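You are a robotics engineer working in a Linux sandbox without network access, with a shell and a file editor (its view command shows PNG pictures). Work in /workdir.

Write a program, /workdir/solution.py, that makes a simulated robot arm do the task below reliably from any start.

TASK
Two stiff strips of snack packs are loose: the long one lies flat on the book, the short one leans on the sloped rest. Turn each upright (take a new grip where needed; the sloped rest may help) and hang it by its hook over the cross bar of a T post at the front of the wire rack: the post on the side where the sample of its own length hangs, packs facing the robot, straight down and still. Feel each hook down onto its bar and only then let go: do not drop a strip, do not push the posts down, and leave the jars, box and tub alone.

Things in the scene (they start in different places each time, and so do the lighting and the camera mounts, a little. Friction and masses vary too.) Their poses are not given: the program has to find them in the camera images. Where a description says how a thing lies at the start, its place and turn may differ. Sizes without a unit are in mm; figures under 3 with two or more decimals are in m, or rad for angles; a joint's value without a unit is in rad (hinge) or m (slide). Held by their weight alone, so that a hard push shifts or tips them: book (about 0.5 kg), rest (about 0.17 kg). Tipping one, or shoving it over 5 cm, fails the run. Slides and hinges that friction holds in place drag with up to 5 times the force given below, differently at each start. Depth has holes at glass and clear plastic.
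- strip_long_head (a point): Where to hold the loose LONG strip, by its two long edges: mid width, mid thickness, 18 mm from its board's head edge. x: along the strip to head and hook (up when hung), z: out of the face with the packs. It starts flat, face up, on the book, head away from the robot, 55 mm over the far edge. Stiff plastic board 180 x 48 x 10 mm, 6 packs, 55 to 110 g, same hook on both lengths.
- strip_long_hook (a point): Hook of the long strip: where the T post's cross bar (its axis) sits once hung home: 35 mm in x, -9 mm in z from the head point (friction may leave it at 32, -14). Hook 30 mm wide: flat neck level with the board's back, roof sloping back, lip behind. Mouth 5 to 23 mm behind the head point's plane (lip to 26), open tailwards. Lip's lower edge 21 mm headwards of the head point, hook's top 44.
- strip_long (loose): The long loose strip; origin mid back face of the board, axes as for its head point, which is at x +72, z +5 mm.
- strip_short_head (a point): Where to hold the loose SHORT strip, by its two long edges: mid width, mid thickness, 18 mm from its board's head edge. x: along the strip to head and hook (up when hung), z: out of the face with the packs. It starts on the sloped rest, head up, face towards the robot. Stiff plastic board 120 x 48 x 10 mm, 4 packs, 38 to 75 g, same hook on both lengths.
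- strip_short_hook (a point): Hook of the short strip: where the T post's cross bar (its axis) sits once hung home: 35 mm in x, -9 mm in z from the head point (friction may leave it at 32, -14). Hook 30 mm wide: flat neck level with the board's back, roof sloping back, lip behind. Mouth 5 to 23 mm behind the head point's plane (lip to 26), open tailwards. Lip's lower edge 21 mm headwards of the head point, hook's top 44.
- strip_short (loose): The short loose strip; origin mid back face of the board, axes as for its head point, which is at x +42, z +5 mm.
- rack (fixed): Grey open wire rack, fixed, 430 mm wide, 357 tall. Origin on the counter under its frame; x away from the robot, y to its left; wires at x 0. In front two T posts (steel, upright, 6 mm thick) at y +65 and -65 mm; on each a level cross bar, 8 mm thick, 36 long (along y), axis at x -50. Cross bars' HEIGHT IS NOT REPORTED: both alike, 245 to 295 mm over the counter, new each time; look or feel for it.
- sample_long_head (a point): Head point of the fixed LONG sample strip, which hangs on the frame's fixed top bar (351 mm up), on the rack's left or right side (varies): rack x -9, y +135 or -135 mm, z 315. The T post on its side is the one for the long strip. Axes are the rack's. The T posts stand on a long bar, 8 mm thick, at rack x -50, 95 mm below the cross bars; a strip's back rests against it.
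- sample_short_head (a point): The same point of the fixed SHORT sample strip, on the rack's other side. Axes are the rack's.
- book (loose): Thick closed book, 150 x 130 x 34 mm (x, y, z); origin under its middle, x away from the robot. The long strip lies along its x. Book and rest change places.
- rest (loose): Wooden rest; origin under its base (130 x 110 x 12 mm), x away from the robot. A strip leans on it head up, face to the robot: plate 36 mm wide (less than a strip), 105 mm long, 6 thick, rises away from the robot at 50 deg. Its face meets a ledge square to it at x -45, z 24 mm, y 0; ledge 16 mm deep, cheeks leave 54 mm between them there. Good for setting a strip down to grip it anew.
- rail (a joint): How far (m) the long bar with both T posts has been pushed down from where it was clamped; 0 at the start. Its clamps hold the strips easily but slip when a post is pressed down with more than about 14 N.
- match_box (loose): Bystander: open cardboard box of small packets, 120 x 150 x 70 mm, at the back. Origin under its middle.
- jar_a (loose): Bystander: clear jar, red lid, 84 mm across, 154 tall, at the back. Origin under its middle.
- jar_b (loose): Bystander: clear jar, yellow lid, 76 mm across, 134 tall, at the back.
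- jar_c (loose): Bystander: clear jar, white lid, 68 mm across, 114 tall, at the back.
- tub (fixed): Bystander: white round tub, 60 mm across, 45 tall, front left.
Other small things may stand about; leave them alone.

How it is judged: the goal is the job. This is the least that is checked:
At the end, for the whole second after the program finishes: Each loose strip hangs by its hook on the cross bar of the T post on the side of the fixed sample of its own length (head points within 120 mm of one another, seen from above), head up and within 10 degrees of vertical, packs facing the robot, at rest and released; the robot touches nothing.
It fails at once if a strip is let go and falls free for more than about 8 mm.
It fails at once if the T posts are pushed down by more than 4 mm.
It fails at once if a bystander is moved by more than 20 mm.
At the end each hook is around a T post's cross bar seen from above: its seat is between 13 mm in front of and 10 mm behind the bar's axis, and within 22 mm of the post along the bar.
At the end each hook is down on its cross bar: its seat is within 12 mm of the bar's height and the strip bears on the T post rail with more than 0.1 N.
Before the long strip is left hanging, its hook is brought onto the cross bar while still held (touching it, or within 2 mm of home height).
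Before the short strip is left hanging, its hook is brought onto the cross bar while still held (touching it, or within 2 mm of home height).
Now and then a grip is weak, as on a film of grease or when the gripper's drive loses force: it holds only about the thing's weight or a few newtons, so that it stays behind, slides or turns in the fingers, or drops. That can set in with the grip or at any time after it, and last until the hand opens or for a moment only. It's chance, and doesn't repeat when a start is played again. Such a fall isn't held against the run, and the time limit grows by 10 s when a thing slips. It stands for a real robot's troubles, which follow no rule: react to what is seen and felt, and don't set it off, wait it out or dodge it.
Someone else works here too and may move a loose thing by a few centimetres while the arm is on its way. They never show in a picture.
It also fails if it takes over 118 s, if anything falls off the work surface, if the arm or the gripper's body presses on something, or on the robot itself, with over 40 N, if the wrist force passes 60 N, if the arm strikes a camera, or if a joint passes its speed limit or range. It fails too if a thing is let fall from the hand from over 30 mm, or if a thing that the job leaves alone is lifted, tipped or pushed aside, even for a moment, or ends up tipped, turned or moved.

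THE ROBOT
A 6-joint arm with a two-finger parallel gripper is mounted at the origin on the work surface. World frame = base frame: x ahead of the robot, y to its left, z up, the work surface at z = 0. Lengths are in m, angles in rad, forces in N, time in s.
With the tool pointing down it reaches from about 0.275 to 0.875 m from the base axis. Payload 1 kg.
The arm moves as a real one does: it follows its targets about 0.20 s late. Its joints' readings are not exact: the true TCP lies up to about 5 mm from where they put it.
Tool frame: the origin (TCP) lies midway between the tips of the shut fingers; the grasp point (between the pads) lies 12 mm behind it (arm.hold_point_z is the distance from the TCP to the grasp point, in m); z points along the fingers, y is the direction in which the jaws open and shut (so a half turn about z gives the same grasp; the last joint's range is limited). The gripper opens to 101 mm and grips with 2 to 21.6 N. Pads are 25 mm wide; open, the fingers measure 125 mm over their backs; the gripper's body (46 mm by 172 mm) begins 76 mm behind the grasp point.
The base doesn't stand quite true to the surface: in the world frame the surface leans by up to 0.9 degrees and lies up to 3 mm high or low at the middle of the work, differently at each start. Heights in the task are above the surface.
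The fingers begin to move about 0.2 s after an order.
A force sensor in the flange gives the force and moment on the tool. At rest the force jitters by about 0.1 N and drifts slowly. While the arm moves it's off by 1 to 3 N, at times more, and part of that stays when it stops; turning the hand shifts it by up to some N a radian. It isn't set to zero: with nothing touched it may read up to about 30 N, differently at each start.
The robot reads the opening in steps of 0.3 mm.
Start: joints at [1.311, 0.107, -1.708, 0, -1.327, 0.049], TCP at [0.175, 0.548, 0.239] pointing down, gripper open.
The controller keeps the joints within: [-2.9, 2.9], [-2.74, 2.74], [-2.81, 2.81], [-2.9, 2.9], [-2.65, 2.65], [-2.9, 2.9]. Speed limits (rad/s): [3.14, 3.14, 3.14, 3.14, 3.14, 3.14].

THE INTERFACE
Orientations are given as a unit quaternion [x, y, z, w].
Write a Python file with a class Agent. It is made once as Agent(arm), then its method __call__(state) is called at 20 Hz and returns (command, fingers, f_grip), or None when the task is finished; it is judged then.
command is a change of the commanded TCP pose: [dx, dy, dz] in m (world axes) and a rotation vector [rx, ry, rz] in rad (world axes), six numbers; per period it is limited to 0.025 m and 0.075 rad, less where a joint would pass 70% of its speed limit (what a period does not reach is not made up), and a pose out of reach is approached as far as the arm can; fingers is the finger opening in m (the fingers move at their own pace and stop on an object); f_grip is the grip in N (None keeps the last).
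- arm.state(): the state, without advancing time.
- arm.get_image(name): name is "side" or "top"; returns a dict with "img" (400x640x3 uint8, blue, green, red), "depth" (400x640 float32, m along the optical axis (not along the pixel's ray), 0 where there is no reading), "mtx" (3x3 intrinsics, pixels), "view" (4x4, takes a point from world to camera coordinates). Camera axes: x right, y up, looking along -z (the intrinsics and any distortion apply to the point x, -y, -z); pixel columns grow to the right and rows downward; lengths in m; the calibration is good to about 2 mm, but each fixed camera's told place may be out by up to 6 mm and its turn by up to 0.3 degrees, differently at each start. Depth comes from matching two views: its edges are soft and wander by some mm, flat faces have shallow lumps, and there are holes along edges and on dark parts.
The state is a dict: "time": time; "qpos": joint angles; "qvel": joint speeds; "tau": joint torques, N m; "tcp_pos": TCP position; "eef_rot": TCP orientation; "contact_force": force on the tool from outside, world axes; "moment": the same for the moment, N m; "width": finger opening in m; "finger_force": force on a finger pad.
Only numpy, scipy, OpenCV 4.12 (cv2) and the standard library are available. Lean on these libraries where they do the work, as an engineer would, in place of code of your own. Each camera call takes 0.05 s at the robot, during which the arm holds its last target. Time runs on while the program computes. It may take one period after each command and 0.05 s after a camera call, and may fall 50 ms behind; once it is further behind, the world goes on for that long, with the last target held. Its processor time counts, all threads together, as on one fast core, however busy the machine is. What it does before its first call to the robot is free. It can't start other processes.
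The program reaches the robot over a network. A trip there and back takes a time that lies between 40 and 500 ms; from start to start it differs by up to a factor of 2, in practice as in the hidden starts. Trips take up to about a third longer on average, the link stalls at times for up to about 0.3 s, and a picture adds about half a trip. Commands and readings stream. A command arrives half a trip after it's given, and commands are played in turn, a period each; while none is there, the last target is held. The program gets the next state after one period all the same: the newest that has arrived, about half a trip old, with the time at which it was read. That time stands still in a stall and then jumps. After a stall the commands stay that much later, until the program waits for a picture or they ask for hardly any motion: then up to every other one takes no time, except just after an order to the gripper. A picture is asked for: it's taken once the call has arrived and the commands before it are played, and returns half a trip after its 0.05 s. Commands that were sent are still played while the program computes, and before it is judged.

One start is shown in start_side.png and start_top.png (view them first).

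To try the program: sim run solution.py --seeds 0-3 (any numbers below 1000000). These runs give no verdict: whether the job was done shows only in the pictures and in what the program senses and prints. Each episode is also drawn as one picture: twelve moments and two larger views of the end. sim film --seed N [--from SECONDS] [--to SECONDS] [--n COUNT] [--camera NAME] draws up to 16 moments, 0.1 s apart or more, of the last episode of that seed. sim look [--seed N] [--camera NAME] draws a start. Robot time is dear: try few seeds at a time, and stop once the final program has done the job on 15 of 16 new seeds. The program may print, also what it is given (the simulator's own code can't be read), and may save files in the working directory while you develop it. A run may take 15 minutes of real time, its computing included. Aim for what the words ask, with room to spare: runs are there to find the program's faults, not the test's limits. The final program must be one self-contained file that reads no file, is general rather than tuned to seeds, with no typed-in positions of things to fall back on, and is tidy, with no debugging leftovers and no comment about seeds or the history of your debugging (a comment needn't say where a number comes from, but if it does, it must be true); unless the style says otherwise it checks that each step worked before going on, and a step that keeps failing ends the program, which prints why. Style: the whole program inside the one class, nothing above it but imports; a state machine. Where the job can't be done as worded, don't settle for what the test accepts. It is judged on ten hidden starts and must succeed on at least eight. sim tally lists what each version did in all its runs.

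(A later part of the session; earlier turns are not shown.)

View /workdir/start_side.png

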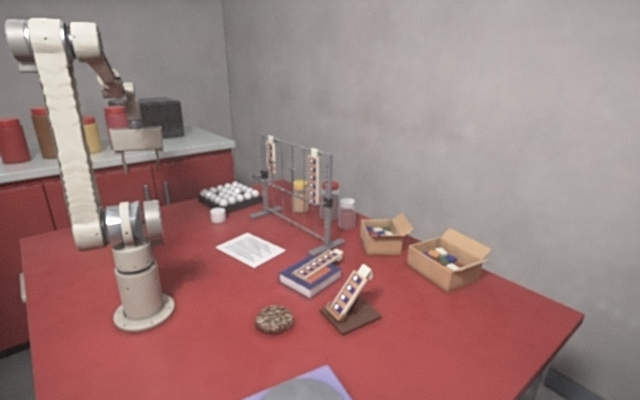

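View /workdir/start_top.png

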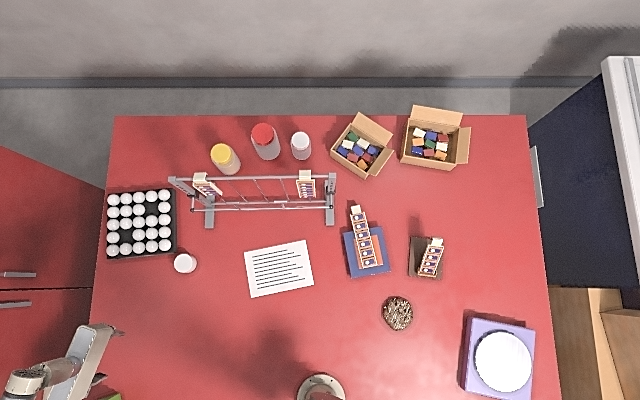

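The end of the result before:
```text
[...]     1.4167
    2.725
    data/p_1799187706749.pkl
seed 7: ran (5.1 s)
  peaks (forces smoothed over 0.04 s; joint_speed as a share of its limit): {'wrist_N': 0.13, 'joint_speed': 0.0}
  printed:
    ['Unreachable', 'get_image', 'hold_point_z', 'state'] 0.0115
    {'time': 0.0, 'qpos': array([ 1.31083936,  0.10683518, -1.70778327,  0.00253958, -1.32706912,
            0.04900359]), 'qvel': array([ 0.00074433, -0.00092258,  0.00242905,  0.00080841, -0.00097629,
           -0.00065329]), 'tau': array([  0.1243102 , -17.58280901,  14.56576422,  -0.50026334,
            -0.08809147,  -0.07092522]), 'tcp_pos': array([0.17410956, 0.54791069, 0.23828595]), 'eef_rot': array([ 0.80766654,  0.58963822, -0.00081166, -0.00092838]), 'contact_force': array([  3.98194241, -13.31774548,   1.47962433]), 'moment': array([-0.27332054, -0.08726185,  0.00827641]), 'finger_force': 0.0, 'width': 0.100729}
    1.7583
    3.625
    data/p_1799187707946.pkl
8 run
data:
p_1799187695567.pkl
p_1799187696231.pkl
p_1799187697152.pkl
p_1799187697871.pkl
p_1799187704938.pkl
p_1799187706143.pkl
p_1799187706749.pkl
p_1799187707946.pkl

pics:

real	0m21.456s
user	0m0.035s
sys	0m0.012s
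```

```bash
cd /workdir/data; i=0; for t in 697152 695567 697871 696231 704938 706143 706749 707946; do mv p_1799187$t.pkl s$i.pkl; i=$((i+1)); done; cd ..
cat > lib.py <<'E'
import numpy as np, pickle, cv2
np.set_printoptions(precision=4,suppress=True,linewidth=160)
def load(i): return pickle.load(open(f'data/s{i}.pkl','rb'))
def cloud(im,d=None):
    d=im['depth'] if d is None else d;K=im['mtx'];v,u=np.mgrid[:400,:640]
    p=np.stack([(u-K[0,2])/K[0,0]*d,-(v-K[1,2])/K[1,1]*d,-d],-1)
    T=np.linalg.inv(im['view']);return p@T[:3,:3].T+T[:3,3]
E
cat > a.py <<'E'
from lib import *
for i in range(3):
  d=load(i)
  for n in('top','side'):
    im=d[n][0];print(im.keys(),im['mtx'],np.linalg.inv(im['view']))
    print(np.median(np.abs(d[n][0]['depth']-d[n][1]['depth'])[200:300,200:400]))
cv2.imwrite('pics/a.png',np.vstack([np.hstack([load(2*r+c)['top'][0]['img'][60:] for c in range(2)]) for r in range(4)]))
cv2.imwrite('pics/b.png',np.vstack([np.hstack([load(2*r+c)['side'][0]['img'][60:] for c in range(2)]) for r in range(4)]))
d=load(0)
for n,(a,b,c,e) in (('top',(150,300,150,470)),('side',(120,345,230,400))):
  im=d[n][0];P=cloud(im)
  h=cv2.applyColorMap(np.clip(P[...,2]/0.38*255+10,0,255).astype('u1'),cv2.COLORMAP_TURBO);h[im['depth']==0]=0
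  f=lambda x:cv2.resize(x[a:b,c:e],None,fx=5,fy=5,interpolation=cv2.INTER_NEAREST)
  cv2.imwrite(f'pics/{n}.png',(np.vstack if n=='top' else np.hstack)([f(im['img']),f(h)]))
E
python3 a.py
```

View /workdir/pics/a.png

View /workdir/pics/b.png

View /workdir/pics/top.png

View /workdir/pics/side.png

```text
dict_keys(['img', 'depth', 'mtx', 'view']) [[385.3942   0.     321.4793]
 [  0.     385.3942 194.4108]
 [  0.       0.       1.    ]] [[-0.0254  0.9776 -0.2087  0.3652]
 [-0.9996 -0.0271 -0.005  -0.0036]
 [-0.0105  0.2085  0.978   1.3128]
 [ 0.      0.      0.      1.    ]]
0.0029366016
dict_keys(['img', 'depth', 'mtx', 'view']) [[362.5148   0.     317.0714]
 [  0.     362.5148 200.035 ]
 [  0.       0.       1.    ]] [[ 0.7766  0.2118 -0.5933 -0.148 ]
 [-0.6299  0.266  -0.7297 -0.9256]
 [ 0.0033  0.9404  0.34    0.6257]
 [ 0.      0.      0.      1.    ]]
0.004021883
dict_keys(['img', 'depth', 'mtx', 'view']) [[385.3942   0.     321.4793]
 [  0.     385.3942 194.4108]
 [  0.       0.       1.    ]] [[-0.0404  0.9782 -0.2036  0.3631]
 [-0.9992 -0.041   0.0013  0.0187]
 [-0.0071  0.2035  0.9791  1.3348]
 [ 0.      0.      0.      1.    ]]
0.0030331612
dict_keys(['img', 'depth', 'mtx', 'view']) [[362.5148   0.     317.0714]
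 [  0.     362.5148 200.035 ]
 [  0.       0.       1.    ]] [[ 0.7684  0.2583 -0.5855 -0.1409]
 [-0.6391  0.2616 -0.7233 -0.9052]
 [-0.0336  0.93    0.366   0.656 ]
 [ 0.      0.      0.      1.    ]]
0.004369557
dict_keys(['img', 'depth', 'mtx', 'view']) [[385.3942   0.     321.4793]
 [  0.     385.3942 194.4108]
 [  0.       0.       1.    ]] [[-0.1066  0.971  -0.214   0.3542]
 [-0.9943 -0.1058  0.0151  0.0201]
 [-0.008   0.2144  0.9767  1.3377]
 [ 0.      0.      0.      1.    ]]
0.0030201674
dict_keys(['img', 'depth', 'mtx', 'view']) [[362.5148   0.     317.0714]
 [  0.     362.5148 200.035 ]
 [  0.       0.       1.    ]] [[ 0.7631  0.2299 -0.6041 -0.1537]
 [-0.6463  0.2792 -0.7102 -0.9095]
 [ 0.0054  0.9323  0.3616  0.6562]
 [ 0.      0.      0.      1.    ]]
0.0037559867
```

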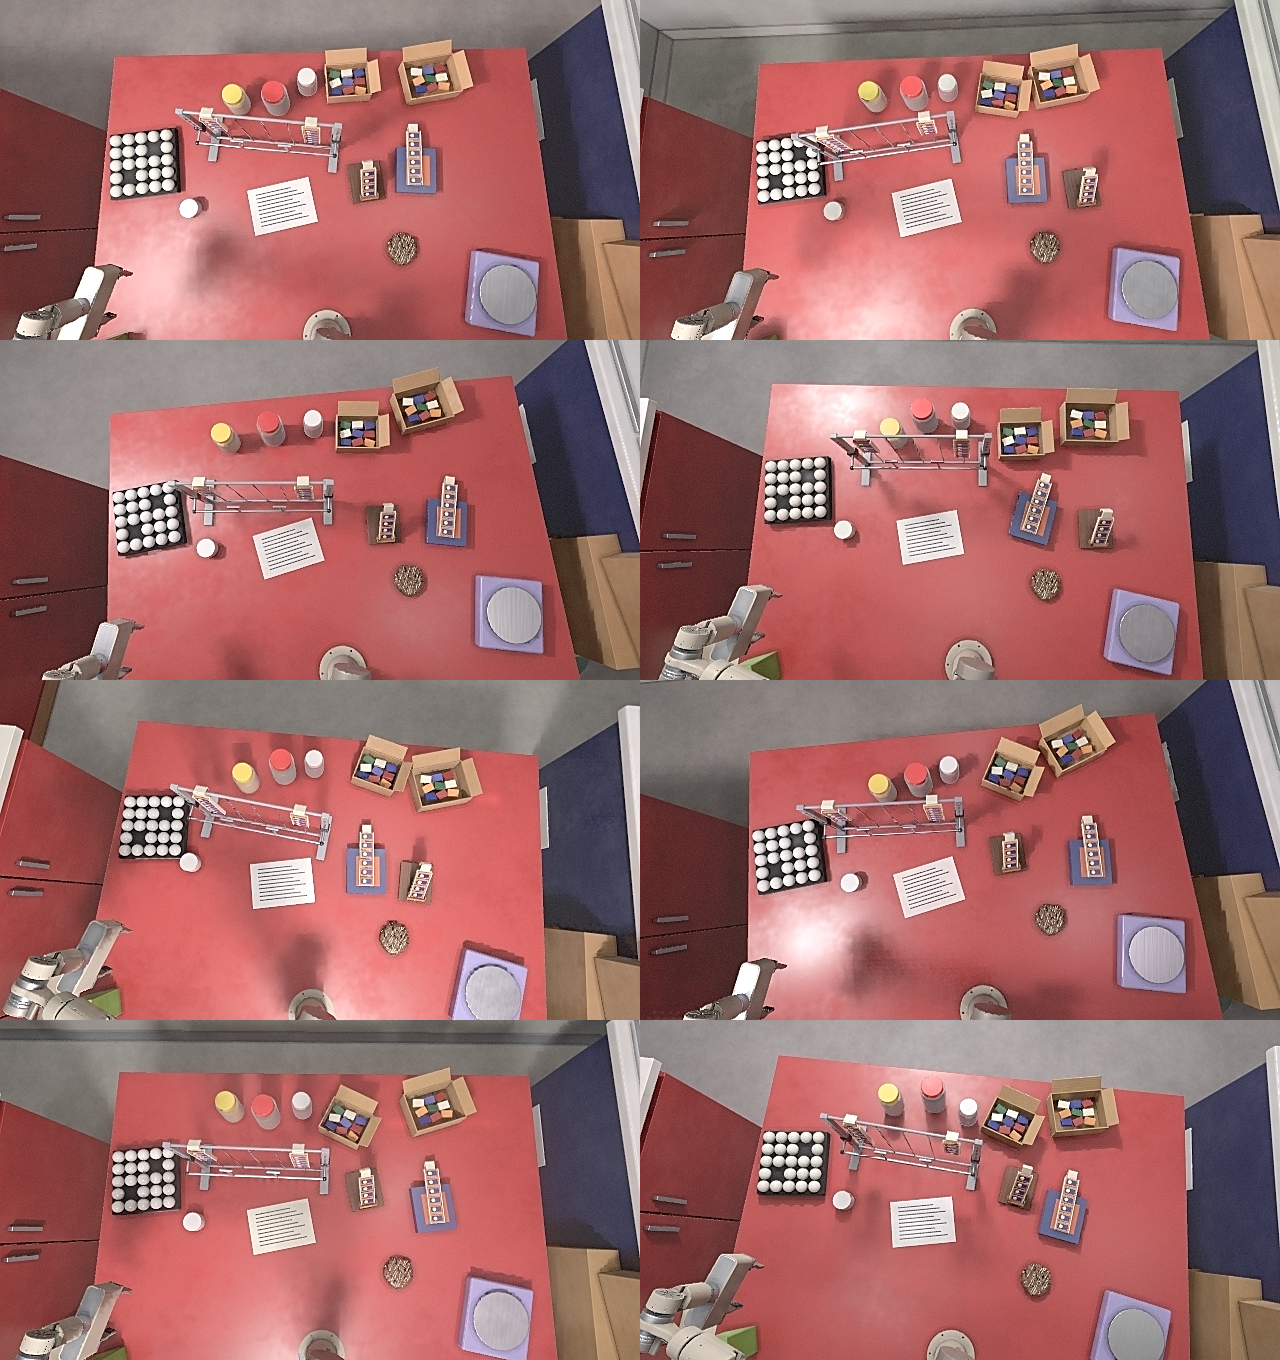

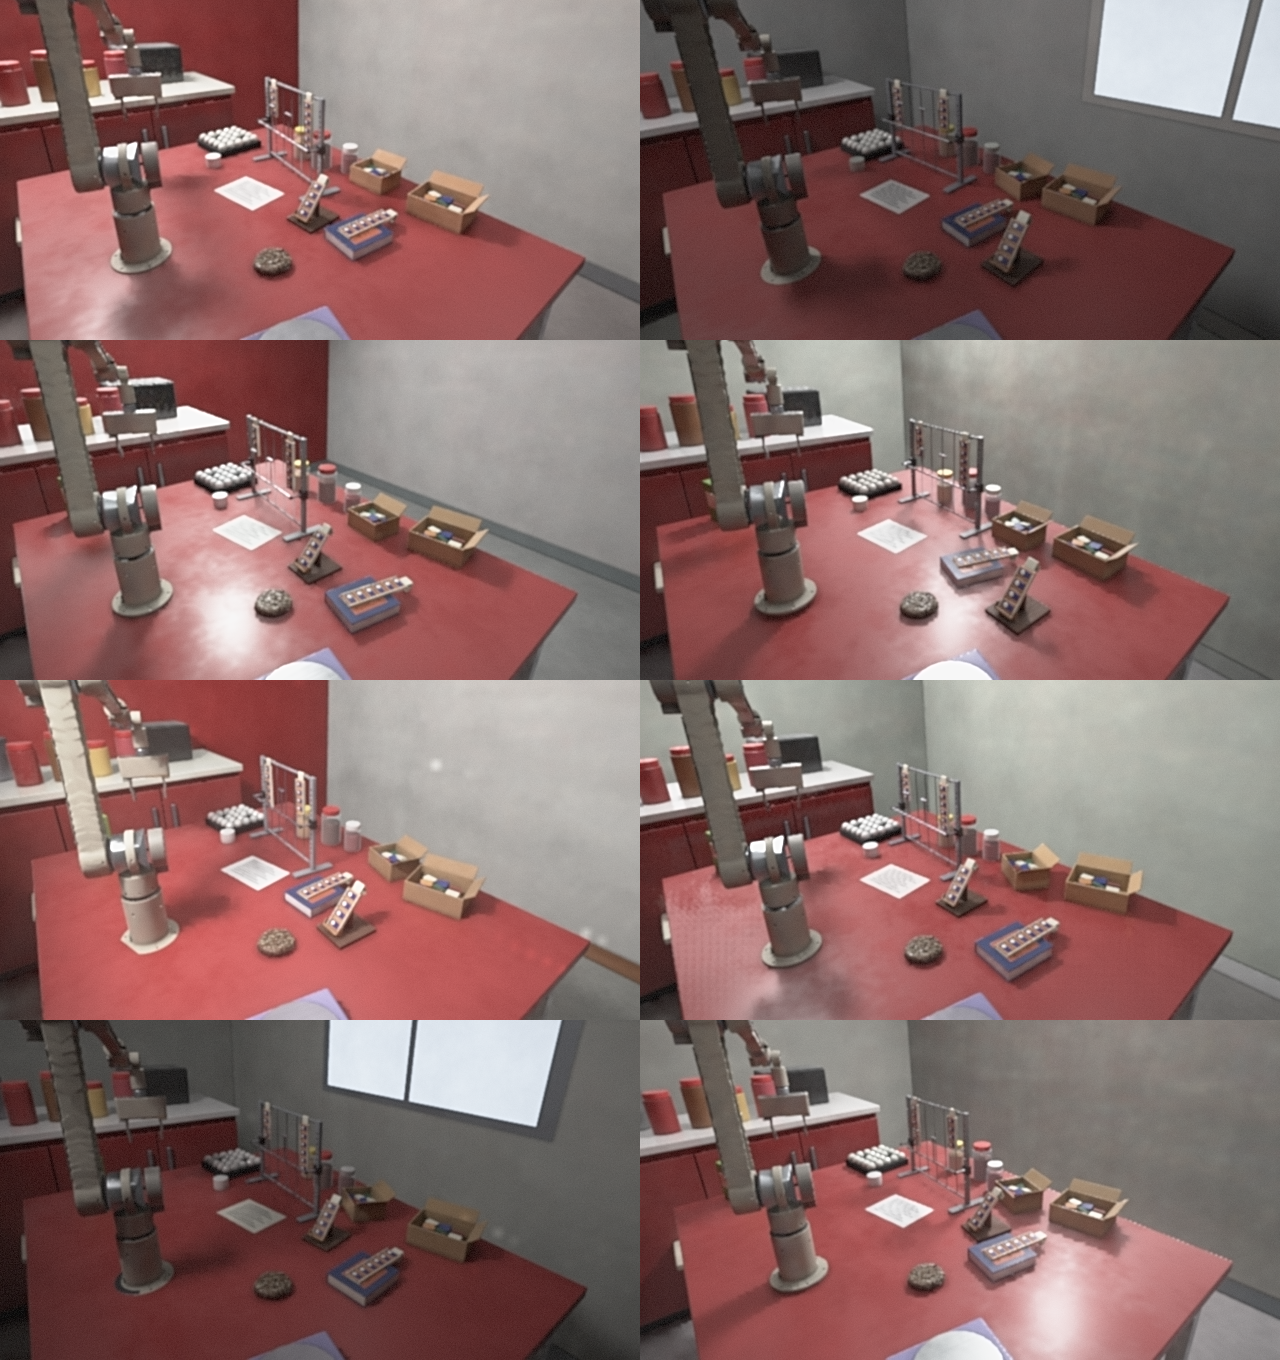

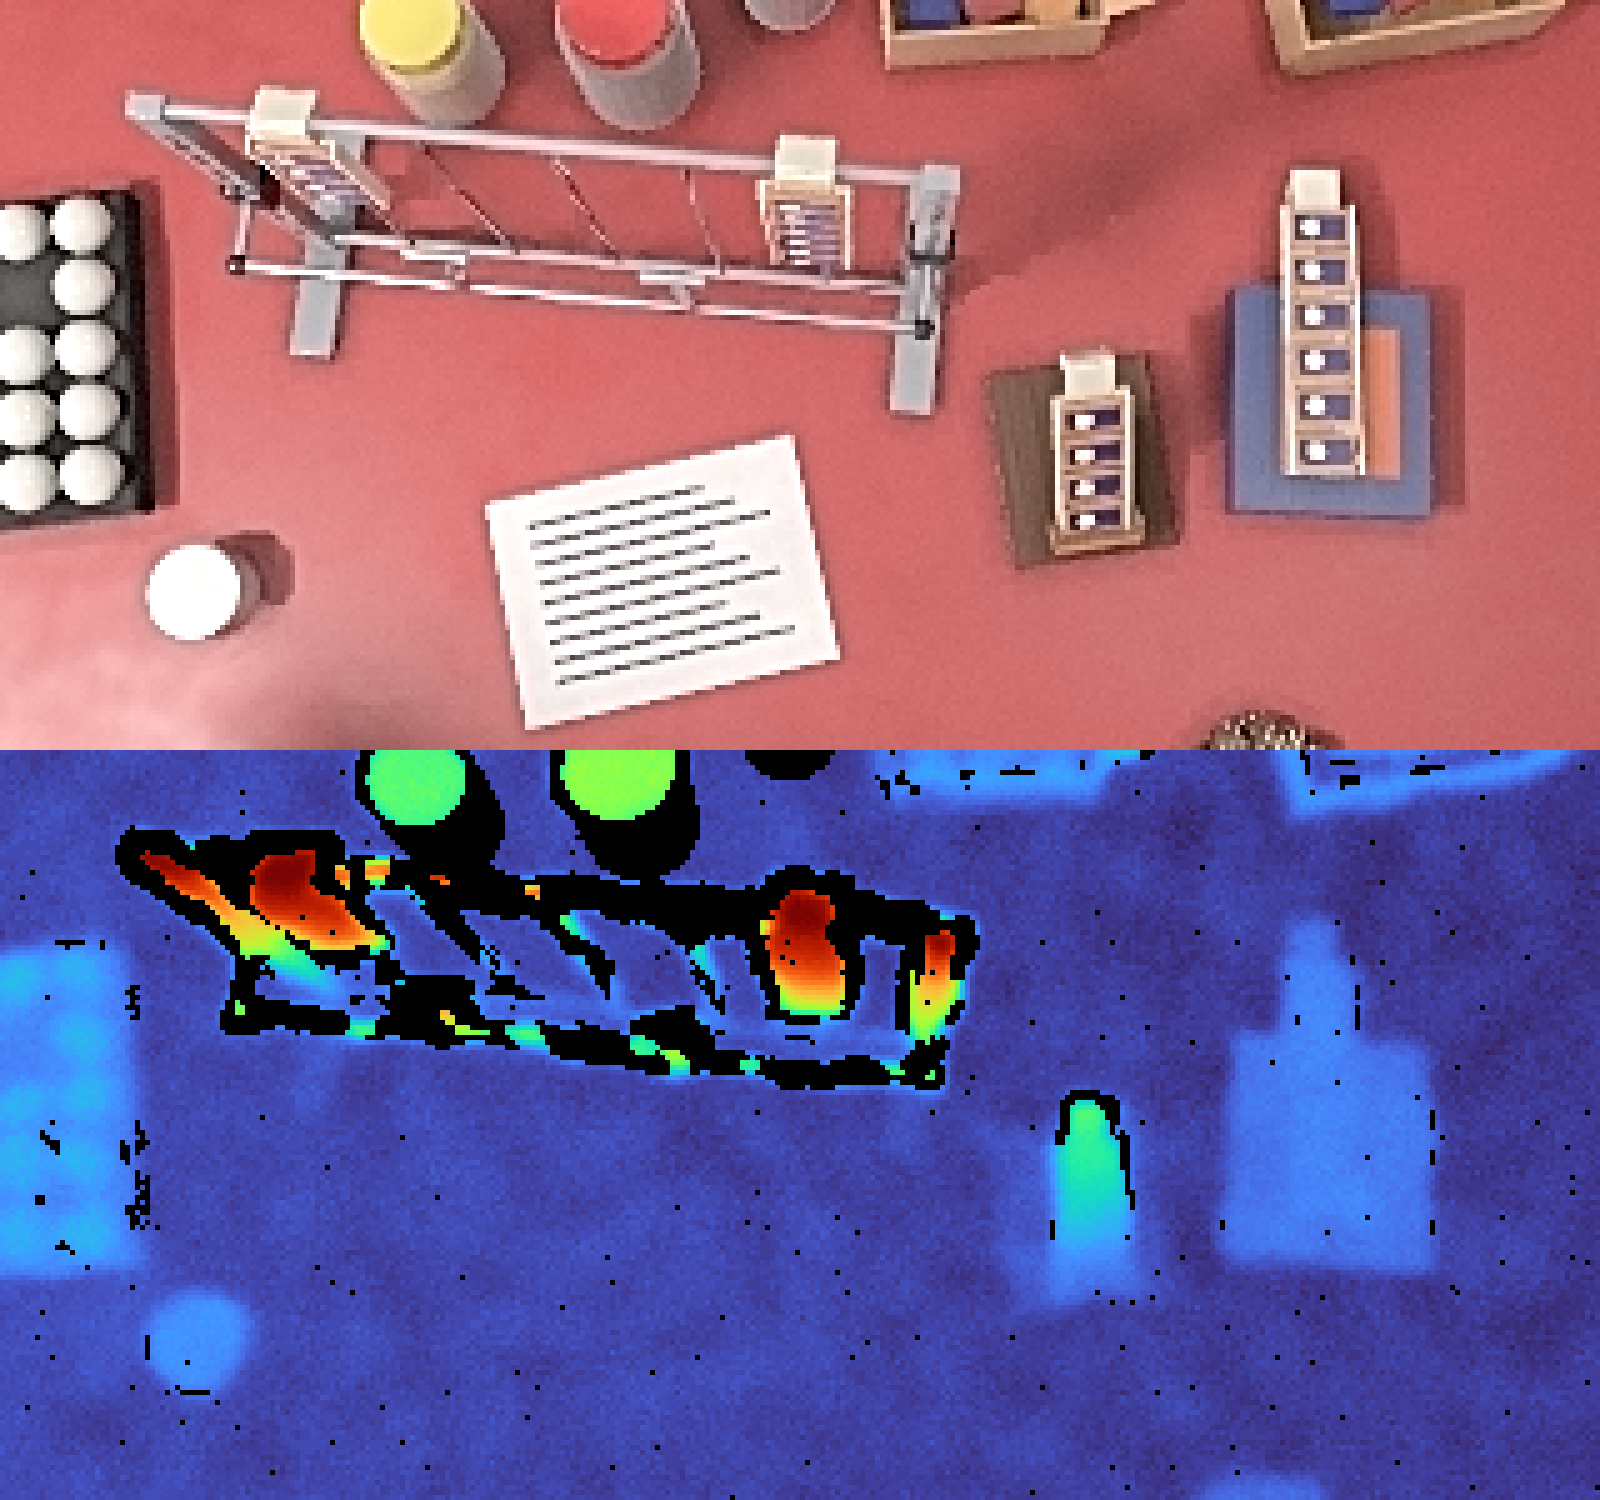

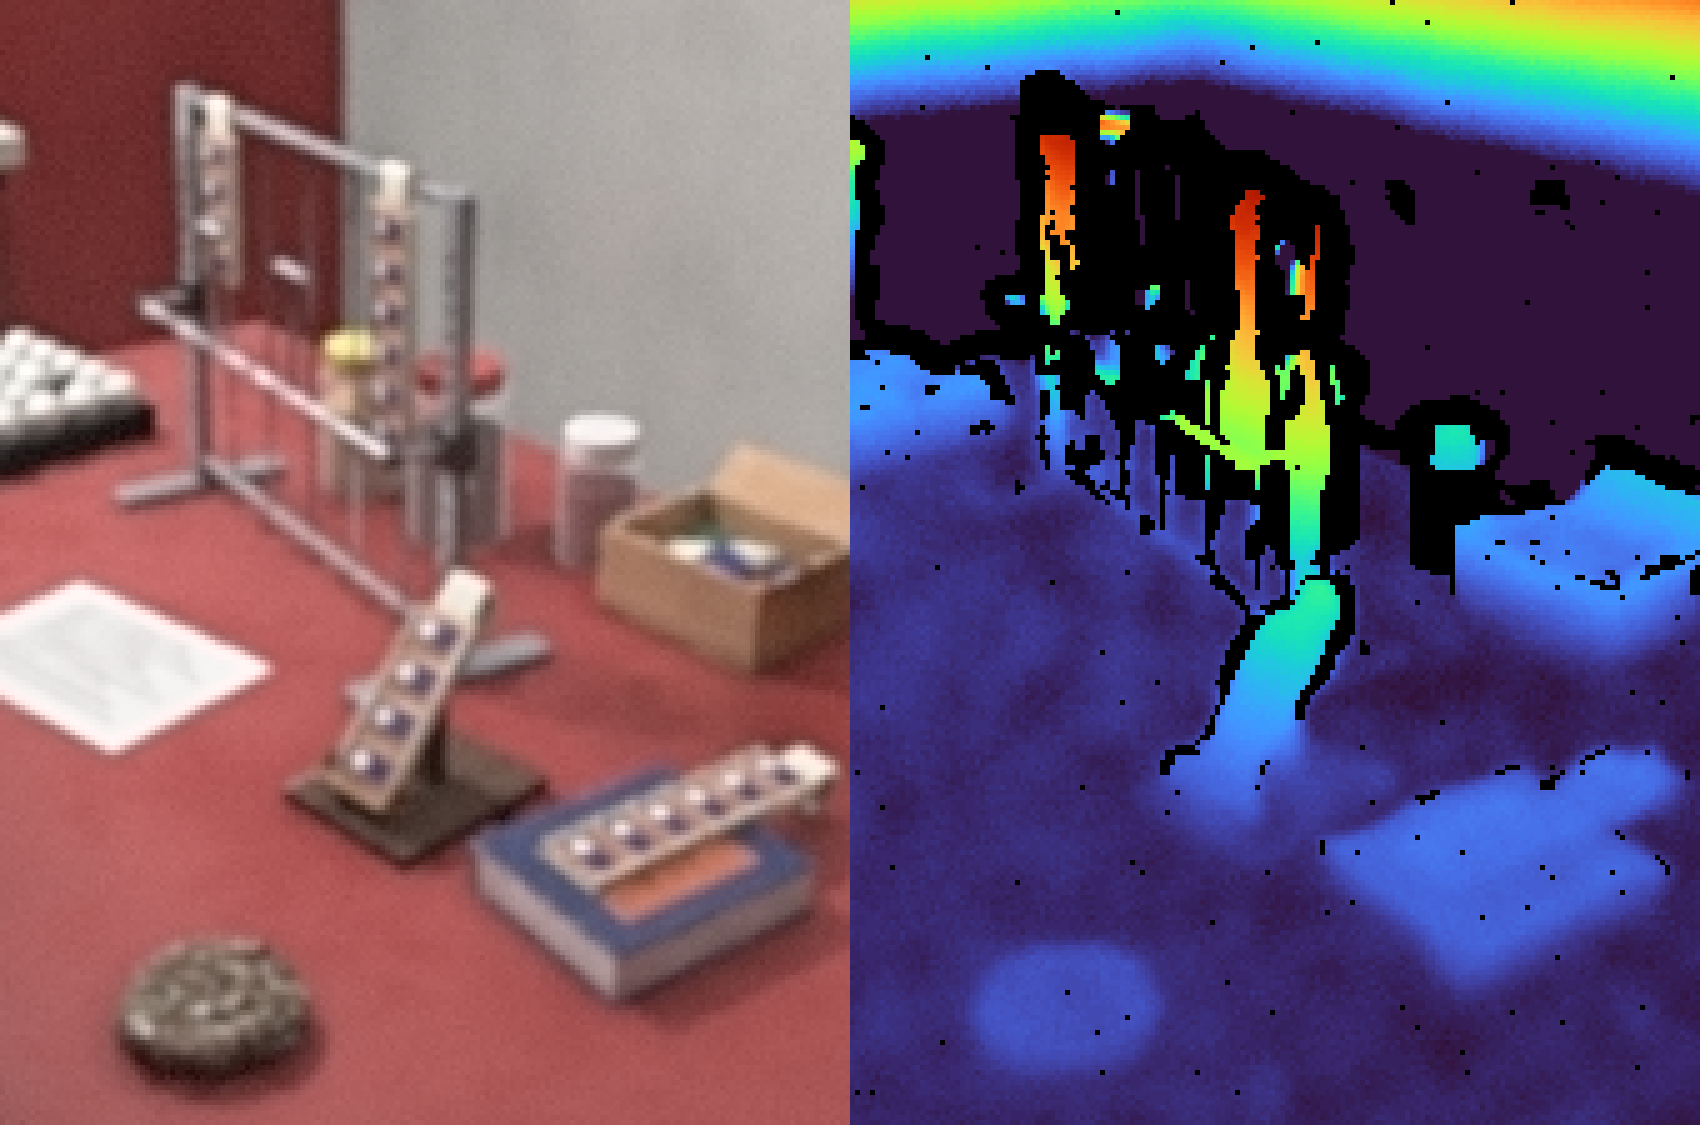

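```bash
cd /workdir; cat > probe2.py <<'E'
import numpy as np, pickle, time, os
class Agent:
    def __init__(s, arm):
        s.arm=arm; s.g=s.run(); s.log=[]; s.ims=[]
    def run(s):
        z=np.zeros(6)
        for i in range(30): yield z
        for d,n in [([0,0,.12,0,0,0],20),([.2,-.25,0,0,0,0],30),([0,0,0,0,0,-1.26],30),([0,0,0,.5,0,0],20),([0,0,0,-1,0,0],30),([0,0,0,.5,0,0],20),([0,0,0,0,.6,0],20),([0,0,0,0,-.9,0],30),([0,0,0,0,.3,0],20),([0,-.3,0,0,0,0],30),([0,0,-.2,0,0,0],30),([.15,-.35,.05,0,0,0],40),([0,0,-.01,0,0,0],40),([0,0,.01,0,0,0],40),([.01,0,0,0,0,0],40),([-.01,0,0,0,0,0],40)]:
            u=np.linspace(0,1,n+1);w=np.diff(3*u*u-2*u**3)
            for k in w: yield np.array(d)*k
            for i in range(20): yield z
        s.ims.append([s.arm.get_image(n) for n in ('top','side')])
    def __call__(s, st):
        c=next(s.g,None)
        if c is None:
            pickle.dump((s.log,s.ims),open('data/kin.pkl','wb'));return None
        s.log.append((st,c))
        return c,0.07,None
E
time sim run probe2.py --seeds 0; ls pics
cat > k.py <<'E'
from lib import *
from scipy.spatial.transform import Rotation as R
from scipy.optimize import least_squares
log,ims=pickle.load(open('data/kin.pkl','rb'))
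Q=np.array([s['qpos'] for s,c in log]);P=np.array([s['tcp_pos'] for s,c in log]);Rr=R.from_quat([s['eef_rot'] for s,c in log]);C=np.cumsum([c[:3] for s,c in log],0)+[.175,.548,.239]
for i in list(range(0,80,3))+list(range(80,len(log),10)): print(i,round(log[i][0]['time'],2),Q[i],P[i],(P[i]-C[i])*1e3,log[i][0]['contact_force'].round(1))
def fk(p,Q):
    T=R.identity(len(Q));x=np.zeros((len(Q),3))
    for j in range(6):
        a=p[6*j:6*j+3];a=a/np.linalg.norm(a)
        x=x+T.apply(p[6*j+3:6*j+6]);T=T*R.from_rotvec(Q[:,j:j+1]*a)
    return x+T.apply(p[36:39]),T*R.from_rotvec(p[39:42])
best=None
for s4 in(1,-1):
 for s6 in (1,-1):
  p0=np.array([0,0,1,0,0,0, 0,1,0,0,0,.27, 0,-1,0,0,0,.45, 0,0,s4,0,0,0, 0,-1,0,0,0,.5, 0,0,s6,0,0,0, 0,0,.3,0,0,3.1])
  def f(p):
    x,T=fk(p,Q[::5]);return np.r_[(x-P[::5]).ravel(),(T*Rr[::5].inv()).as_rotvec().ravel(),1e-4*(p-p0)]
  r=least_squares(f,p0,max_nfev=40)
  print(s4,s6,r.cost)
  if best is None or r.cost<best.cost:best=r
print(best.x.reshape(-1,6),np.abs(best.fun).max())
E
python3 k.py
```

```text
seed 0: ran (43.69 s)
  peaks (forces smoothed over 0.04 s; joint_speed as a share of its limit): {'wrist_N': 1.4, 'joint_speed': 0.39}
seed 0 drawn, picture: /workdir/pics/film_9_0.png
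1 run
a.png
b.png
film_9_0.png
side.png
top.png
0 0.0 [ 1.3109  0.1164 -1.7219  0.0026 -1.3267  0.049 ] [0.1724 0.5417 0.2254] [ -2.6223  -6.2912 -13.6066] [  7.4  14.3 -23.9]
3 0.02 [ 1.311   0.1167 -1.7222  0.0027 -1.3268  0.049 ] [0.1723 0.5415 0.2251] [ -2.6999  -6.4558 -13.9129] [  7.8  14.1 -23.9]
6 0.17 [ 1.311   0.1162 -1.7216  0.0026 -1.3267  0.049 ] [0.1724 0.5419 0.2257] [ -2.5868  -6.1305 -13.3115] [  7.1  14.7 -23.6]
9 0.32 [ 1.3109  0.117  -1.7227  0.0028 -1.327   0.049 ] [0.1722 0.5413 0.2246] [ -2.7936  -6.7184 -14.3691] [  7.   13.7 -24.3]
12 0.48 [ 1.311   0.1167 -1.7223  0.0027 -1.3269  0.049 ] [0.1723 0.5415 0.2251] [ -2.7292  -6.4783 -13.937 ] [  7.4  13.9 -24.6]
15 0.61 [ 1.311   0.1165 -1.722   0.0027 -1.3268  0.049 ] [0.1723 0.5417 0.2253] [ -2.7296  -6.3364 -13.7113] [  7.3  14.4 -23.9]
18 0.78 [ 1.311   0.1169 -1.7226  0.0028 -1.3269  0.049 ] [0.1722 0.5414 0.2248] [ -2.8224  -6.6226 -14.2326] [  7.1  14.3 -24.6]
21 0.92 [ 1.3111  0.1164 -1.722   0.0027 -1.3268  0.049 ] [0.1723 0.5417 0.2253] [ -2.7226  -6.3078 -13.662 ] [  7.5  14.4 -24.1]
24 1.06 [ 1.311   0.1166 -1.7222  0.0027 -1.3268  0.049 ] [0.1723 0.5416 0.2251] [ -2.7431  -6.4207 -13.8661] [  7.2  14.4 -24.3]
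27 1.23 [ 1.311   0.1168 -1.7225  0.0028 -1.3269  0.049 ] [0.1722 0.5414 0.2249] [ -2.7947  -6.5712 -14.1284] [  7.3  14.1 -24.6]
30 1.38 [ 1.311   0.1165 -1.7221  0.0027 -1.3268  0.049 ] [0.1723 0.5416 0.2253] [ -2.7138  -6.3596 -14.612 ] [  7.2  14.5 -24. ]
33 1.51 [ 1.311   0.1167 -1.7223  0.0027 -1.3268  0.049 ] [0.1723 0.5415 0.2251] [ -2.7426  -6.469  -26.4203] [  7.7  14.6 -24.4]
36 1.68 [ 1.311   0.1167 -1.7224  0.0028 -1.3269  0.049 ] [0.1722 0.5415 0.225 ] [ -2.7583  -6.5177 -47.8324] [  7.2  14.4 -24.3]
39 1.8 [ 1.311   0.1165 -1.7219  0.0027 -1.3277  0.049 ] [0.1722 0.5415 0.2254] [ -2.7672  -6.5325 -73.6221] [  7.4  14.5 -24.7]
42 1.98 [ 1.311   0.1083 -1.7057  0.0012 -1.3426  0.049 ] [0.1734 0.5442 0.2387] [ -1.6019  -3.8287 -86.5375] [  7.2  13.6 -24.7]
45 2.12 [ 1.311   0.0956 -1.6779  0.0006 -1.3728  0.049 ] [0.1743 0.5469 0.2608] [ -0.6919  -1.1354 -85.745 ] [  6.5  14.5 -24.6]
48 2.27 [ 1.311   0.0843 -1.6436  0.0003 -1.4146  0.049 ] [0.1747 0.5478 0.2858] [ -0.336   -0.182  -72.3791] [  7.6  15.  -24.1]
51 2.43 [ 1.311   0.075  -1.6025  0.0002 -1.4629  0.049 ] [0.1748 0.5483 0.3133] [ -0.2011   0.2525 -45.6669] [  7.4  14.5 -24.9]
54 2.58 [ 1.311   0.07   -1.5677  0.     -1.5018  0.049 ] [0.1749 0.5484 0.3351] [ -0.1234   0.3585 -23.8513] [  6.9  14.  -23.7]
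57 2.71 [ 1.311   0.068  -1.5436 -0.     -1.5278  0.049 ] [0.1749 0.5483 0.3495] [-0.1201  0.3115 -9.5361] [  7.1  14.6 -24.4]
60 2.88 [ 1.311   0.0679 -1.5317  0.0001 -1.5422  0.049 ] [0.1747 0.5478 0.356 ] [-0.2756 -0.1685 -2.9832] [  7.2  14.  -24.3]
63 3.02 [ 1.311   0.068  -1.5294  0.0001 -1.5453  0.049 ] [0.1747 0.5476 0.3573] [-0.3431 -0.3868 -1.7462] [  7.4  14.3 -24.3]
66 3.18 [ 1.311   0.068  -1.5283  0.0001 -1.5463  0.049 ] [0.1747 0.5477 0.3578] [-0.3159 -0.3206 -1.1846] [  7.5  14.2 -24.8]
69 3.33 [ 1.311   0.0679 -1.5279  0.     -1.5464  0.049 ] [0.1747 0.5478 0.3581] [-0.2805 -0.2496 -0.8805] [  7.4  14.4 -24.5]
72 3.46 [ 1.311   0.0678 -1.5276  0.     -1.5465  0.049 ] [0.1747 0.5478 0.3583] [-5.8604  6.7846 -0.6592] [  7.1  14.5 -24.2]
75 3.63 [ 1.311   0.0677 -1.5275  0.     -1.5465  0.049 ] [0.1747 0.5478 0.3584] [-21.0608  25.7976  -0.5516] [  6.9  14.3 -24.8]
78 3.77 [ 1.311   0.0675 -1.5276  0.0001 -1.5464  0.0489] [0.1747 0.5478 0.3585] [-43.4653  53.7848  -0.5016] [  7.1  14.4 -24.5]
80 3.88 [ 1.3073  0.0636 -1.5303  0.0004 -1.5461  0.0441] [0.1764 0.5461 0.3593] [-59.5807  74.2953   0.2923] [  7.2  14.7 -24.2]
90 4.38 [ 1.1647 -0.0459 -1.6393 -0.0002 -1.5458 -0.0972] [0.2348 0.4745 0.36  ] [-97.0417 122.4848   0.9607] [  5.3  15.5 -24.3]
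100 4.88 [ 0.8859 -0.1559 -1.7397 -0.0009 -1.5536 -0.3743] [0.3285 0.3572 0.3607] [-46.5283  59.2121   1.7014] [  7.6  13.6 -23.4]
110 5.38 [ 0.7362 -0.1718 -1.7553 -0.0006 -1.5556 -0.5246] [0.3729 0.2997 0.3598] [-2.0955  1.6606  0.7989] [  7.   14.8 -23.9]
120 5.88 [ 0.7309 -0.1691 -1.7552 -0.     -1.5554 -0.5316] [0.3746 0.298  0.3585] [-0.3769  0.0062 -0.4629] [  7.1  14.4 -23.9]
130 6.38 [ 0.7304 -0.169  -1.7552 -0.     -1.5555 -0.5196] [0.3748 0.2978 0.3585] [-0.2239 -0.1831 -0.4905] [  7.6  14.7 -24.3]
140 6.86 [ 0.7304 -0.169  -1.7552 -0.     -1.5555 -0.189 ] [0.3748 0.2978 0.3585] [-0.2228 -0.1846 -0.4946] [  8.9  13.7 -23.2]
150 7.36 [ 0.7303 -0.169  -1.7552 -0.     -1.5555  0.3988] [0.3748 0.2978 0.3585] [-0.2226 -0.1877 -0.4984] [ 11.3  11.5 -23.6]
160 7.88 [ 0.7303 -0.169  -1.7552  0.     -1.5555  0.7156] [0.3748 0.2978 0.3585] [-0.2226 -0.1868 -0.4966] [ 11.6   9.5 -23.6]
170 8.38 [ 0.7303 -0.169  -1.7552  0.0001 -1.5555  0.7282] [0.3748 0.2978 0.3585] [-0.2346 -0.1753 -0.4988] [ 11.5  10.  -23.8]
180 8.88 [ 0.7253 -0.1728 -1.7596  0.0092 -1.5491  0.7227] [0.3746 0.2981 0.3575] [-0.3948  0.106  -1.4502] [ 11.5   9.9 -24.3]
190 9.38 [ 0.5844 -0.285  -1.8551  0.2303 -1.426   0.5639] [0.3739 0.2967 0.3584] [-1.1049 -1.3402 -0.6208] [ 11.8   9.9 -23.8]
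200 9.88 [ 0.4522 -0.3546 -1.9366  0.4463 -1.3539  0.3982] [0.3745 0.2966 0.3588] [-0.5004 -1.3979 -0.2477] [ 11.6   9.4 -23.8]
210 10.38 [ 0.447  -0.3553 -1.9397  0.4588 -1.35    0.3898] [0.3747 0.2979 0.3585] [-0.3059 -0.147  -0.4792] [ 11.5   9.6 -23.5]
220 10.88 [ 0.4513 -0.354  -1.9385  0.449  -1.3521  0.3977] [0.3745 0.2969 0.3577] [-0.5204 -1.0637 -1.3434] [ 11.4   9.3 -23.6]
230 11.37 [ 0.6133 -0.2631 -1.8364  0.1873 -1.4465  0.5984] [0.3738 0.2978 0.3571] [-1.2262 -0.2464 -1.8776] [ 11.4   8.8 -23.6]
240 11.88 [ 0.8356 -0.0361 -1.6693 -0.1654 -1.7026  0.8246] [0.3745 0.2995 0.3549] [-0.4702  1.5094 -4.1445] [ 11.5   8.4 -24.4]
250 12.38 [ 0.9106  0.0818 -1.6021 -0.3022 -1.8436  0.8828] [0.3749 0.2988 0.3571] [-0.0703  0.7681 -1.9383] [ 11.4   9.6 -24.3]
260 12.87 [ 0.9133  0.0844 -1.5998 -0.3095 -1.8515  0.8849] [0.3748 0.2978 0.3586] [-0.2135 -0.1923 -0.4096] [ 11.9   9.3 -24.5]
270 13.37 [ 0.9123  0.0823 -1.6009 -0.3051 -1.8461  0.8836] [0.3748 0.2988 0.3579] [-0.1799  0.8018 -1.0518] [ 11.7   9.8 -24.6]
280 13.88 [ 0.8246 -0.0599 -1.6787 -0.1535 -1.6897  0.8166] [0.3744 0.2966 0.3597] [-0.5912 -1.3693  0.7215] [ 11.3   9.3 -24.7]
290 14.37 [ 0.7351 -0.1661 -1.7513 -0.0094 -1.5641  0.7336] [0.3744 0.2967 0.3596] [-0.5926 -1.2589  0.6117] [ 11.5   9.6 -24. ]
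300 14.88 [ 0.7306 -0.1687 -1.7551 -0.0002 -1.5557  0.7284] [0.3747 0.2979 0.3584] [-0.2923 -0.1383 -0.5908] [ 11.7   9.3 -24.1]
310 15.38 [ 0.7259 -0.164  -1.7504  0.0085 -1.5647  0.723 ] [0.3738 0.2975 0.3584] [-1.223  -0.5118 -0.6207] [ 11.6   9.1 -24.2]
320 15.88 [ 0.6133  0.0303 -1.5852  0.1879 -1.7939  0.6313] [0.3755 0.298  0.3565] [ 0.5365  0.0252 -2.5413] [ 11.8   9.6 -25.8]
330 16.37 [ 0.5442  0.1857 -1.4727  0.317  -1.9817  0.598 ] [0.3761 0.2979 0.3557] [ 1.0532 -0.0696 -3.3262] [ 10.5   8.9 -27.2]
340 16.87 [ 0.542   0.1889 -1.4668  0.325  -1.9946  0.5969] [0.3747 0.2979 0.3587] [-0.2764 -0.0969 -0.3451] [ 10.7   9.8 -27.6]
350 17.38 [ 0.5423  0.1867 -1.4687  0.3214 -1.9886  0.5969] [0.3757 0.2978 0.358 ] [ 0.7264 -0.2378 -1.035 ] [ 11.    9.2 -27.7]
360 17.86 [ 0.6045  0.0426 -1.5713  0.2051 -1.8192  0.6251] [0.3739 0.2976 0.3594] [-1.0552 -0.3827  0.3803] [ 11.9  10.1 -26.7]
370 18.36 [ 0.7606 -0.2128 -1.7932 -0.045  -1.5169  0.7627] [0.3719 0.2964 0.3607] [-3.072  -1.6427  1.7195] [ 11.9   9.5 -22.7]
380 18.88 [ 0.8677 -0.3361 -1.928  -0.2234 -1.3639  0.8923] [0.3732 0.2969 0.3599] [-1.8264 -1.0575  0.8737] [ 11.6   9.4 -22.6]
390 19.37 [ 0.8719 -0.3365 -1.9332 -0.2335 -1.3547  0.8987] [0.3747 0.2977 0.3585] [-0.2546 -0.2981 -0.4772] [ 11.3   9.3 -22.4]
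400 19.88 [ 0.8699 -0.3341 -1.9312 -0.2276 -1.3586  0.8939] [0.3739 0.2977 0.3578] [-1.0978 -0.2934 -1.2383] [ 11.    9.5 -22.5]
410 20.38 [ 0.7928 -0.2478 -1.8357 -0.1016 -1.4572  0.7983] [0.3753 0.2977 0.358 ] [ 0.3406 -0.3096 -1.0481] [ 11.8   9.1 -23.3]
420 20.88 [ 0.733  -0.1721 -1.7587 -0.0048 -1.5504  0.7313] [0.3751 0.2978 0.3582] [ 0.0706 -0.2025 -0.7692] [ 11.6   9.1 -23.9]
430 21.37 [ 0.7306 -0.1693 -1.7553 -0.0001 -1.5554  0.7284] [0.3747 0.2978 0.3586] [-0.3155  0.8232 -0.4374] [ 11.5   9.7 -24. ]
440 21.87 [ 0.727  -0.1711 -1.7567  0.0004 -1.5551  0.7243] [0.3753 0.2963 0.3586] [ 0.29   89.6727 -0.351 ] [ 12.   10.2 -23.2]
450 22.38 [ 0.5776 -0.2906 -1.8537  0.0003 -1.5766  0.5755] [0.3756 0.2113 0.3598] [  0.6273 148.5073   0.785 ] [ 11.9  11.4 -23.9]
460 22.88 [ 0.3291 -0.4022 -1.936  -0.0002 -1.6041  0.3275] [0.3756 0.0985 0.3603] [  0.6298 100.4503   1.2741] [ 12.3  10.6 -24. ]
470 23.38 [ 0.088  -0.4384 -1.9615 -0.0006 -1.6149  0.0886] [0.3745 0.0046 0.3601] [-0.4699  6.5564  1.1139] [ 11.6   9.2 -23.9]
480 23.87 [ 0.0703 -0.4355 -1.9622 -0.     -1.6147  0.0676] [ 0.3747 -0.0019  0.3586] [-0.3116  0.1251  0.2729] [ 11.4   9.9 -24. ]
490 24.38 [ 0.0694 -0.435  -1.9646  0.     -1.6124  0.0674] [ 0.3748 -0.0022  0.3571] [-0.2492 -0.1696 59.0767] [ 11.5   9.3 -23.9]
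500 24.88 [ 0.0694 -0.4355 -2.0214  0.     -1.5558  0.0674] [ 0.375  -0.0022  0.3263] [  0.0422  -0.165  124.0943] [ 11.9  10.  -23.2]
510 25.34 [ 0.0694 -0.4138 -2.1579  0.0001 -1.3978  0.0674] [ 0.375  -0.0022  0.2439] [-0.0359 -0.1576 84.9026] [ 10.6   9.1 -23.7]
520 25.88 [ 0.0694 -0.3545 -2.2629  0.0001 -1.2347  0.0674] [ 0.3744 -0.0022  0.1661] [-0.5843 -0.2065  7.1287] [ 11.5   9.5 -23.8]
530 26.38 [ 0.0694 -0.347  -2.2715 -0.0001 -1.2164  0.0674] [ 0.375  -0.0022  0.1589] [-0.2768  0.4511 -0.1789] [ 11.9   9.3 -23.7]
540 26.88 [ 0.064  -0.3444 -2.2714  0.0004 -1.2163  0.0613] [ 0.3747 -0.0041  0.158 ] [-28.0531  62.7551 -10.2855] [ 11.1   9.9 -23.9]
550 27.38 [-0.0461 -0.2891 -2.2174  0.0009 -1.2151 -0.0487] [ 0.3933 -0.0461  0.1644] [-62.3586 144.0305 -21.5086] [ 11.4  11.  -24.6]
560 27.88 [-0.26   -0.1265 -2.0539  0.0002 -1.216  -0.2621] [ 0.4375 -0.1455  0.1785] [-68.1481 161.3361 -24.003 ] [ 11.    8.7 -23.8]
570 28.35 [-0.4462  0.0948 -1.8065 -0.     -1.2452 -0.4475] [ 0.488  -0.2647  0.1934] [-36.9673  87.3229 -15.5632] [ 11.3  10.2 -24.5]
580 28.88 [-0.5403  0.2536 -1.6078 -0.0001 -1.2869 -0.541 ] [ 0.5211 -0.3455  0.203 ] [-3.8827  6.5403 -6.035 ] [ 10.8   8.9 -24.4]
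590 29.38 [-0.546   0.2604 -1.589   0.0001 -1.2923 -0.5485] [ 0.5248 -0.3518  0.2086] [-0.2375  0.2073 -0.4196] [ 11.7   9.4 -24.5]
600 29.85 [-0.5465  0.2609 -1.5885  0.0001 -1.2923 -0.5485] [ 0.5247 -0.3522  0.2085] [-0.2628 -0.1502  1.3364] [ 12.   10.1 -24.6]
610 30.37 [-0.5465  0.262  -1.5889 -0.     -1.2892 -0.5485] [ 0.5253 -0.3526  0.2076] [ 0.326  -0.5524  3.9883] [ 11.8   9.7 -23.9]
620 30.88 [-0.5465  0.264  -1.5933 -0.     -1.2844 -0.5485] [ 0.5248 -0.3522  0.204 ] [-0.2345 -0.2002  3.7512] [ 11.7   9.4 -23.5]
630 31.38 [-0.5465  0.2664 -1.597  -0.     -1.2782 -0.5485] [ 0.5247 -0.3522  0.2006] [-0.2506 -0.1942  1.5526] [ 11.8   9.4 -24. ]
640 31.82 [-0.5465  0.2678 -1.5991 -0.     -1.2749 -0.5485] [ 0.5247 -0.3522  0.1986] [-0.2721 -0.1811 -0.3821] [ 12.    9.5 -23.4]
650 32.37 [-0.5465  0.2678 -1.5992 -0.     -1.2746 -0.5485] [ 0.5248 -0.3522  0.1985] [-0.2428 -0.1992 -0.5018] [ 11.5   9.6 -23.5]
660 32.86 [-0.5465  0.2678 -1.5992 -0.     -1.2746 -0.5485] [ 0.5248 -0.3522  0.1985] [-0.2457 -0.195  -2.347 ] [ 11.7   9.7 -23.6]
670 33.37 [-0.5465  0.2676 -1.599   0.     -1.2776 -0.5485] [ 0.5241 -0.3518  0.1988] [-0.9282  0.2269 -5.6218] [ 12.    9.2 -23.6]
680 33.86 [-0.5465  0.2643 -1.5939 -0.     -1.2835 -0.5485] [ 0.5247 -0.3522  0.2035] [-0.275  -0.1815 -4.1869] [ 11.8   9.3 -24. ]
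690 34.38 [-0.5465  0.2619 -1.5901 -0.     -1.2897 -0.5485] [ 0.5248 -0.3522  0.2071] [-0.2464 -0.1934 -1.9337] [ 11.9   9.2 -24.1]
700 34.86 [-0.5465  0.2609 -1.5886 -0.     -1.2921 -0.5485] [ 0.5247 -0.3522  0.2084] [-0.2546 -0.1923 -0.5749] [ 11.9   9.8 -23.9]
710 35.36 [-0.5465  0.2609 -1.5885 -0.     -1.2922 -0.5485] [ 0.5247 -0.3522  0.2085] [-0.2715 -0.19   -0.5085] [ 11.8   9.5 -24.1]
720 35.88 [-0.5465  0.2609 -1.5884  0.     -1.2922 -0.5485] [ 0.5248 -0.3522  0.2085] [-2.0699 -0.2115 -0.459 ] [ 11.7   9.3 -24.4]
730 36.38 [-0.5456  0.264  -1.5845  0.     -1.2929 -0.5471] [ 0.5263 -0.3525  0.2087] [-4.0839 -0.4659 -0.3187] [ 11.6   9.3 -23.9]
740 36.88 [-0.5422  0.2712 -1.5761 -0.     -1.2943 -0.5442] [ 0.53   -0.3522  0.2085] [-3.707  -0.1775 -0.5328] [ 11.6   9.9 -23.9]
750 37.38 [-0.5396  0.2776 -1.5684  0.     -1.2957 -0.5416] [ 0.5333 -0.3522  0.2085] [-1.7324 -0.1792 -0.5289] [ 12.    9.2 -23.7]
760 37.88 [-0.5384  0.2804 -1.565   0.     -1.2963 -0.5404] [ 0.5347 -0.3522  0.2085] [-0.3095 -0.1841 -0.5036] [ 11.4   9.2 -23.9]
770 38.37 [-0.5384  0.2805 -1.5648  0.     -1.2963 -0.5404] [ 0.5347 -0.3522  0.2085] [-0.2378 -0.1919 -0.4899] [ 11.8   9.  -23.8]
780 38.87 [-0.5384  0.2805 -1.5648 -0.     -1.2963 -0.5404] [ 0.5347 -0.3522  0.2085] [ 1.599  -0.1913 -0.4906] [ 11.4   9.4 -23.7]
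790 39.38 [-0.5391  0.2774 -1.5683 -0.     -1.2958 -0.5417] [ 0.5334 -0.3519  0.2086] [ 3.8058  0.0586 -0.3554] [ 11.9   9.6 -24. ]
800 39.88 [-0.5426  0.2701 -1.5773 -0.     -1.2941 -0.5446] [ 0.5295 -0.3522  0.2086] [ 3.2246 -0.1984 -0.4453] [ 12.    9.5 -23.8]
810 40.38 [-0.5453  0.2638 -1.585  -0.     -1.2928 -0.5473] [ 0.5262 -0.3522  0.2085] [ 1.2404 -0.1921 -0.4674] [ 12.    9.5 -24. ]
820 40.88 [-0.5465  0.261  -1.5883 -0.     -1.2922 -0.5485] [ 0.5248 -0.3522  0.2085] [-0.1792 -0.1863 -0.4923] [ 11.5  10.  -23.5]
1 1 2.6858901592168012e-11
1 -1 6.357419177382209e-09
-1 1 6.491880084872122e-09
-1 -1 1.4202883920186672e-08
[[ 0.      0.      1.      0.      0.     -0.0023]
 [ 0.      1.      0.      0.      0.0042  0.2677]
 [-0.     -1.     -0.      0.      0.0042  0.4095]
 [-0.      0.      1.      0.      0.0042  0.0234]
 [-0.     -1.      0.     -0.     -0.0204  0.5234]
 [ 0.      0.      1.      0.     -0.0204  0.0011]
 [-0.      0.      0.3011 -0.      0.      3.1416]] 4.159265276623048e-06

real	0m31.882s
user	0m0.051s
sys	0m0.004s
```

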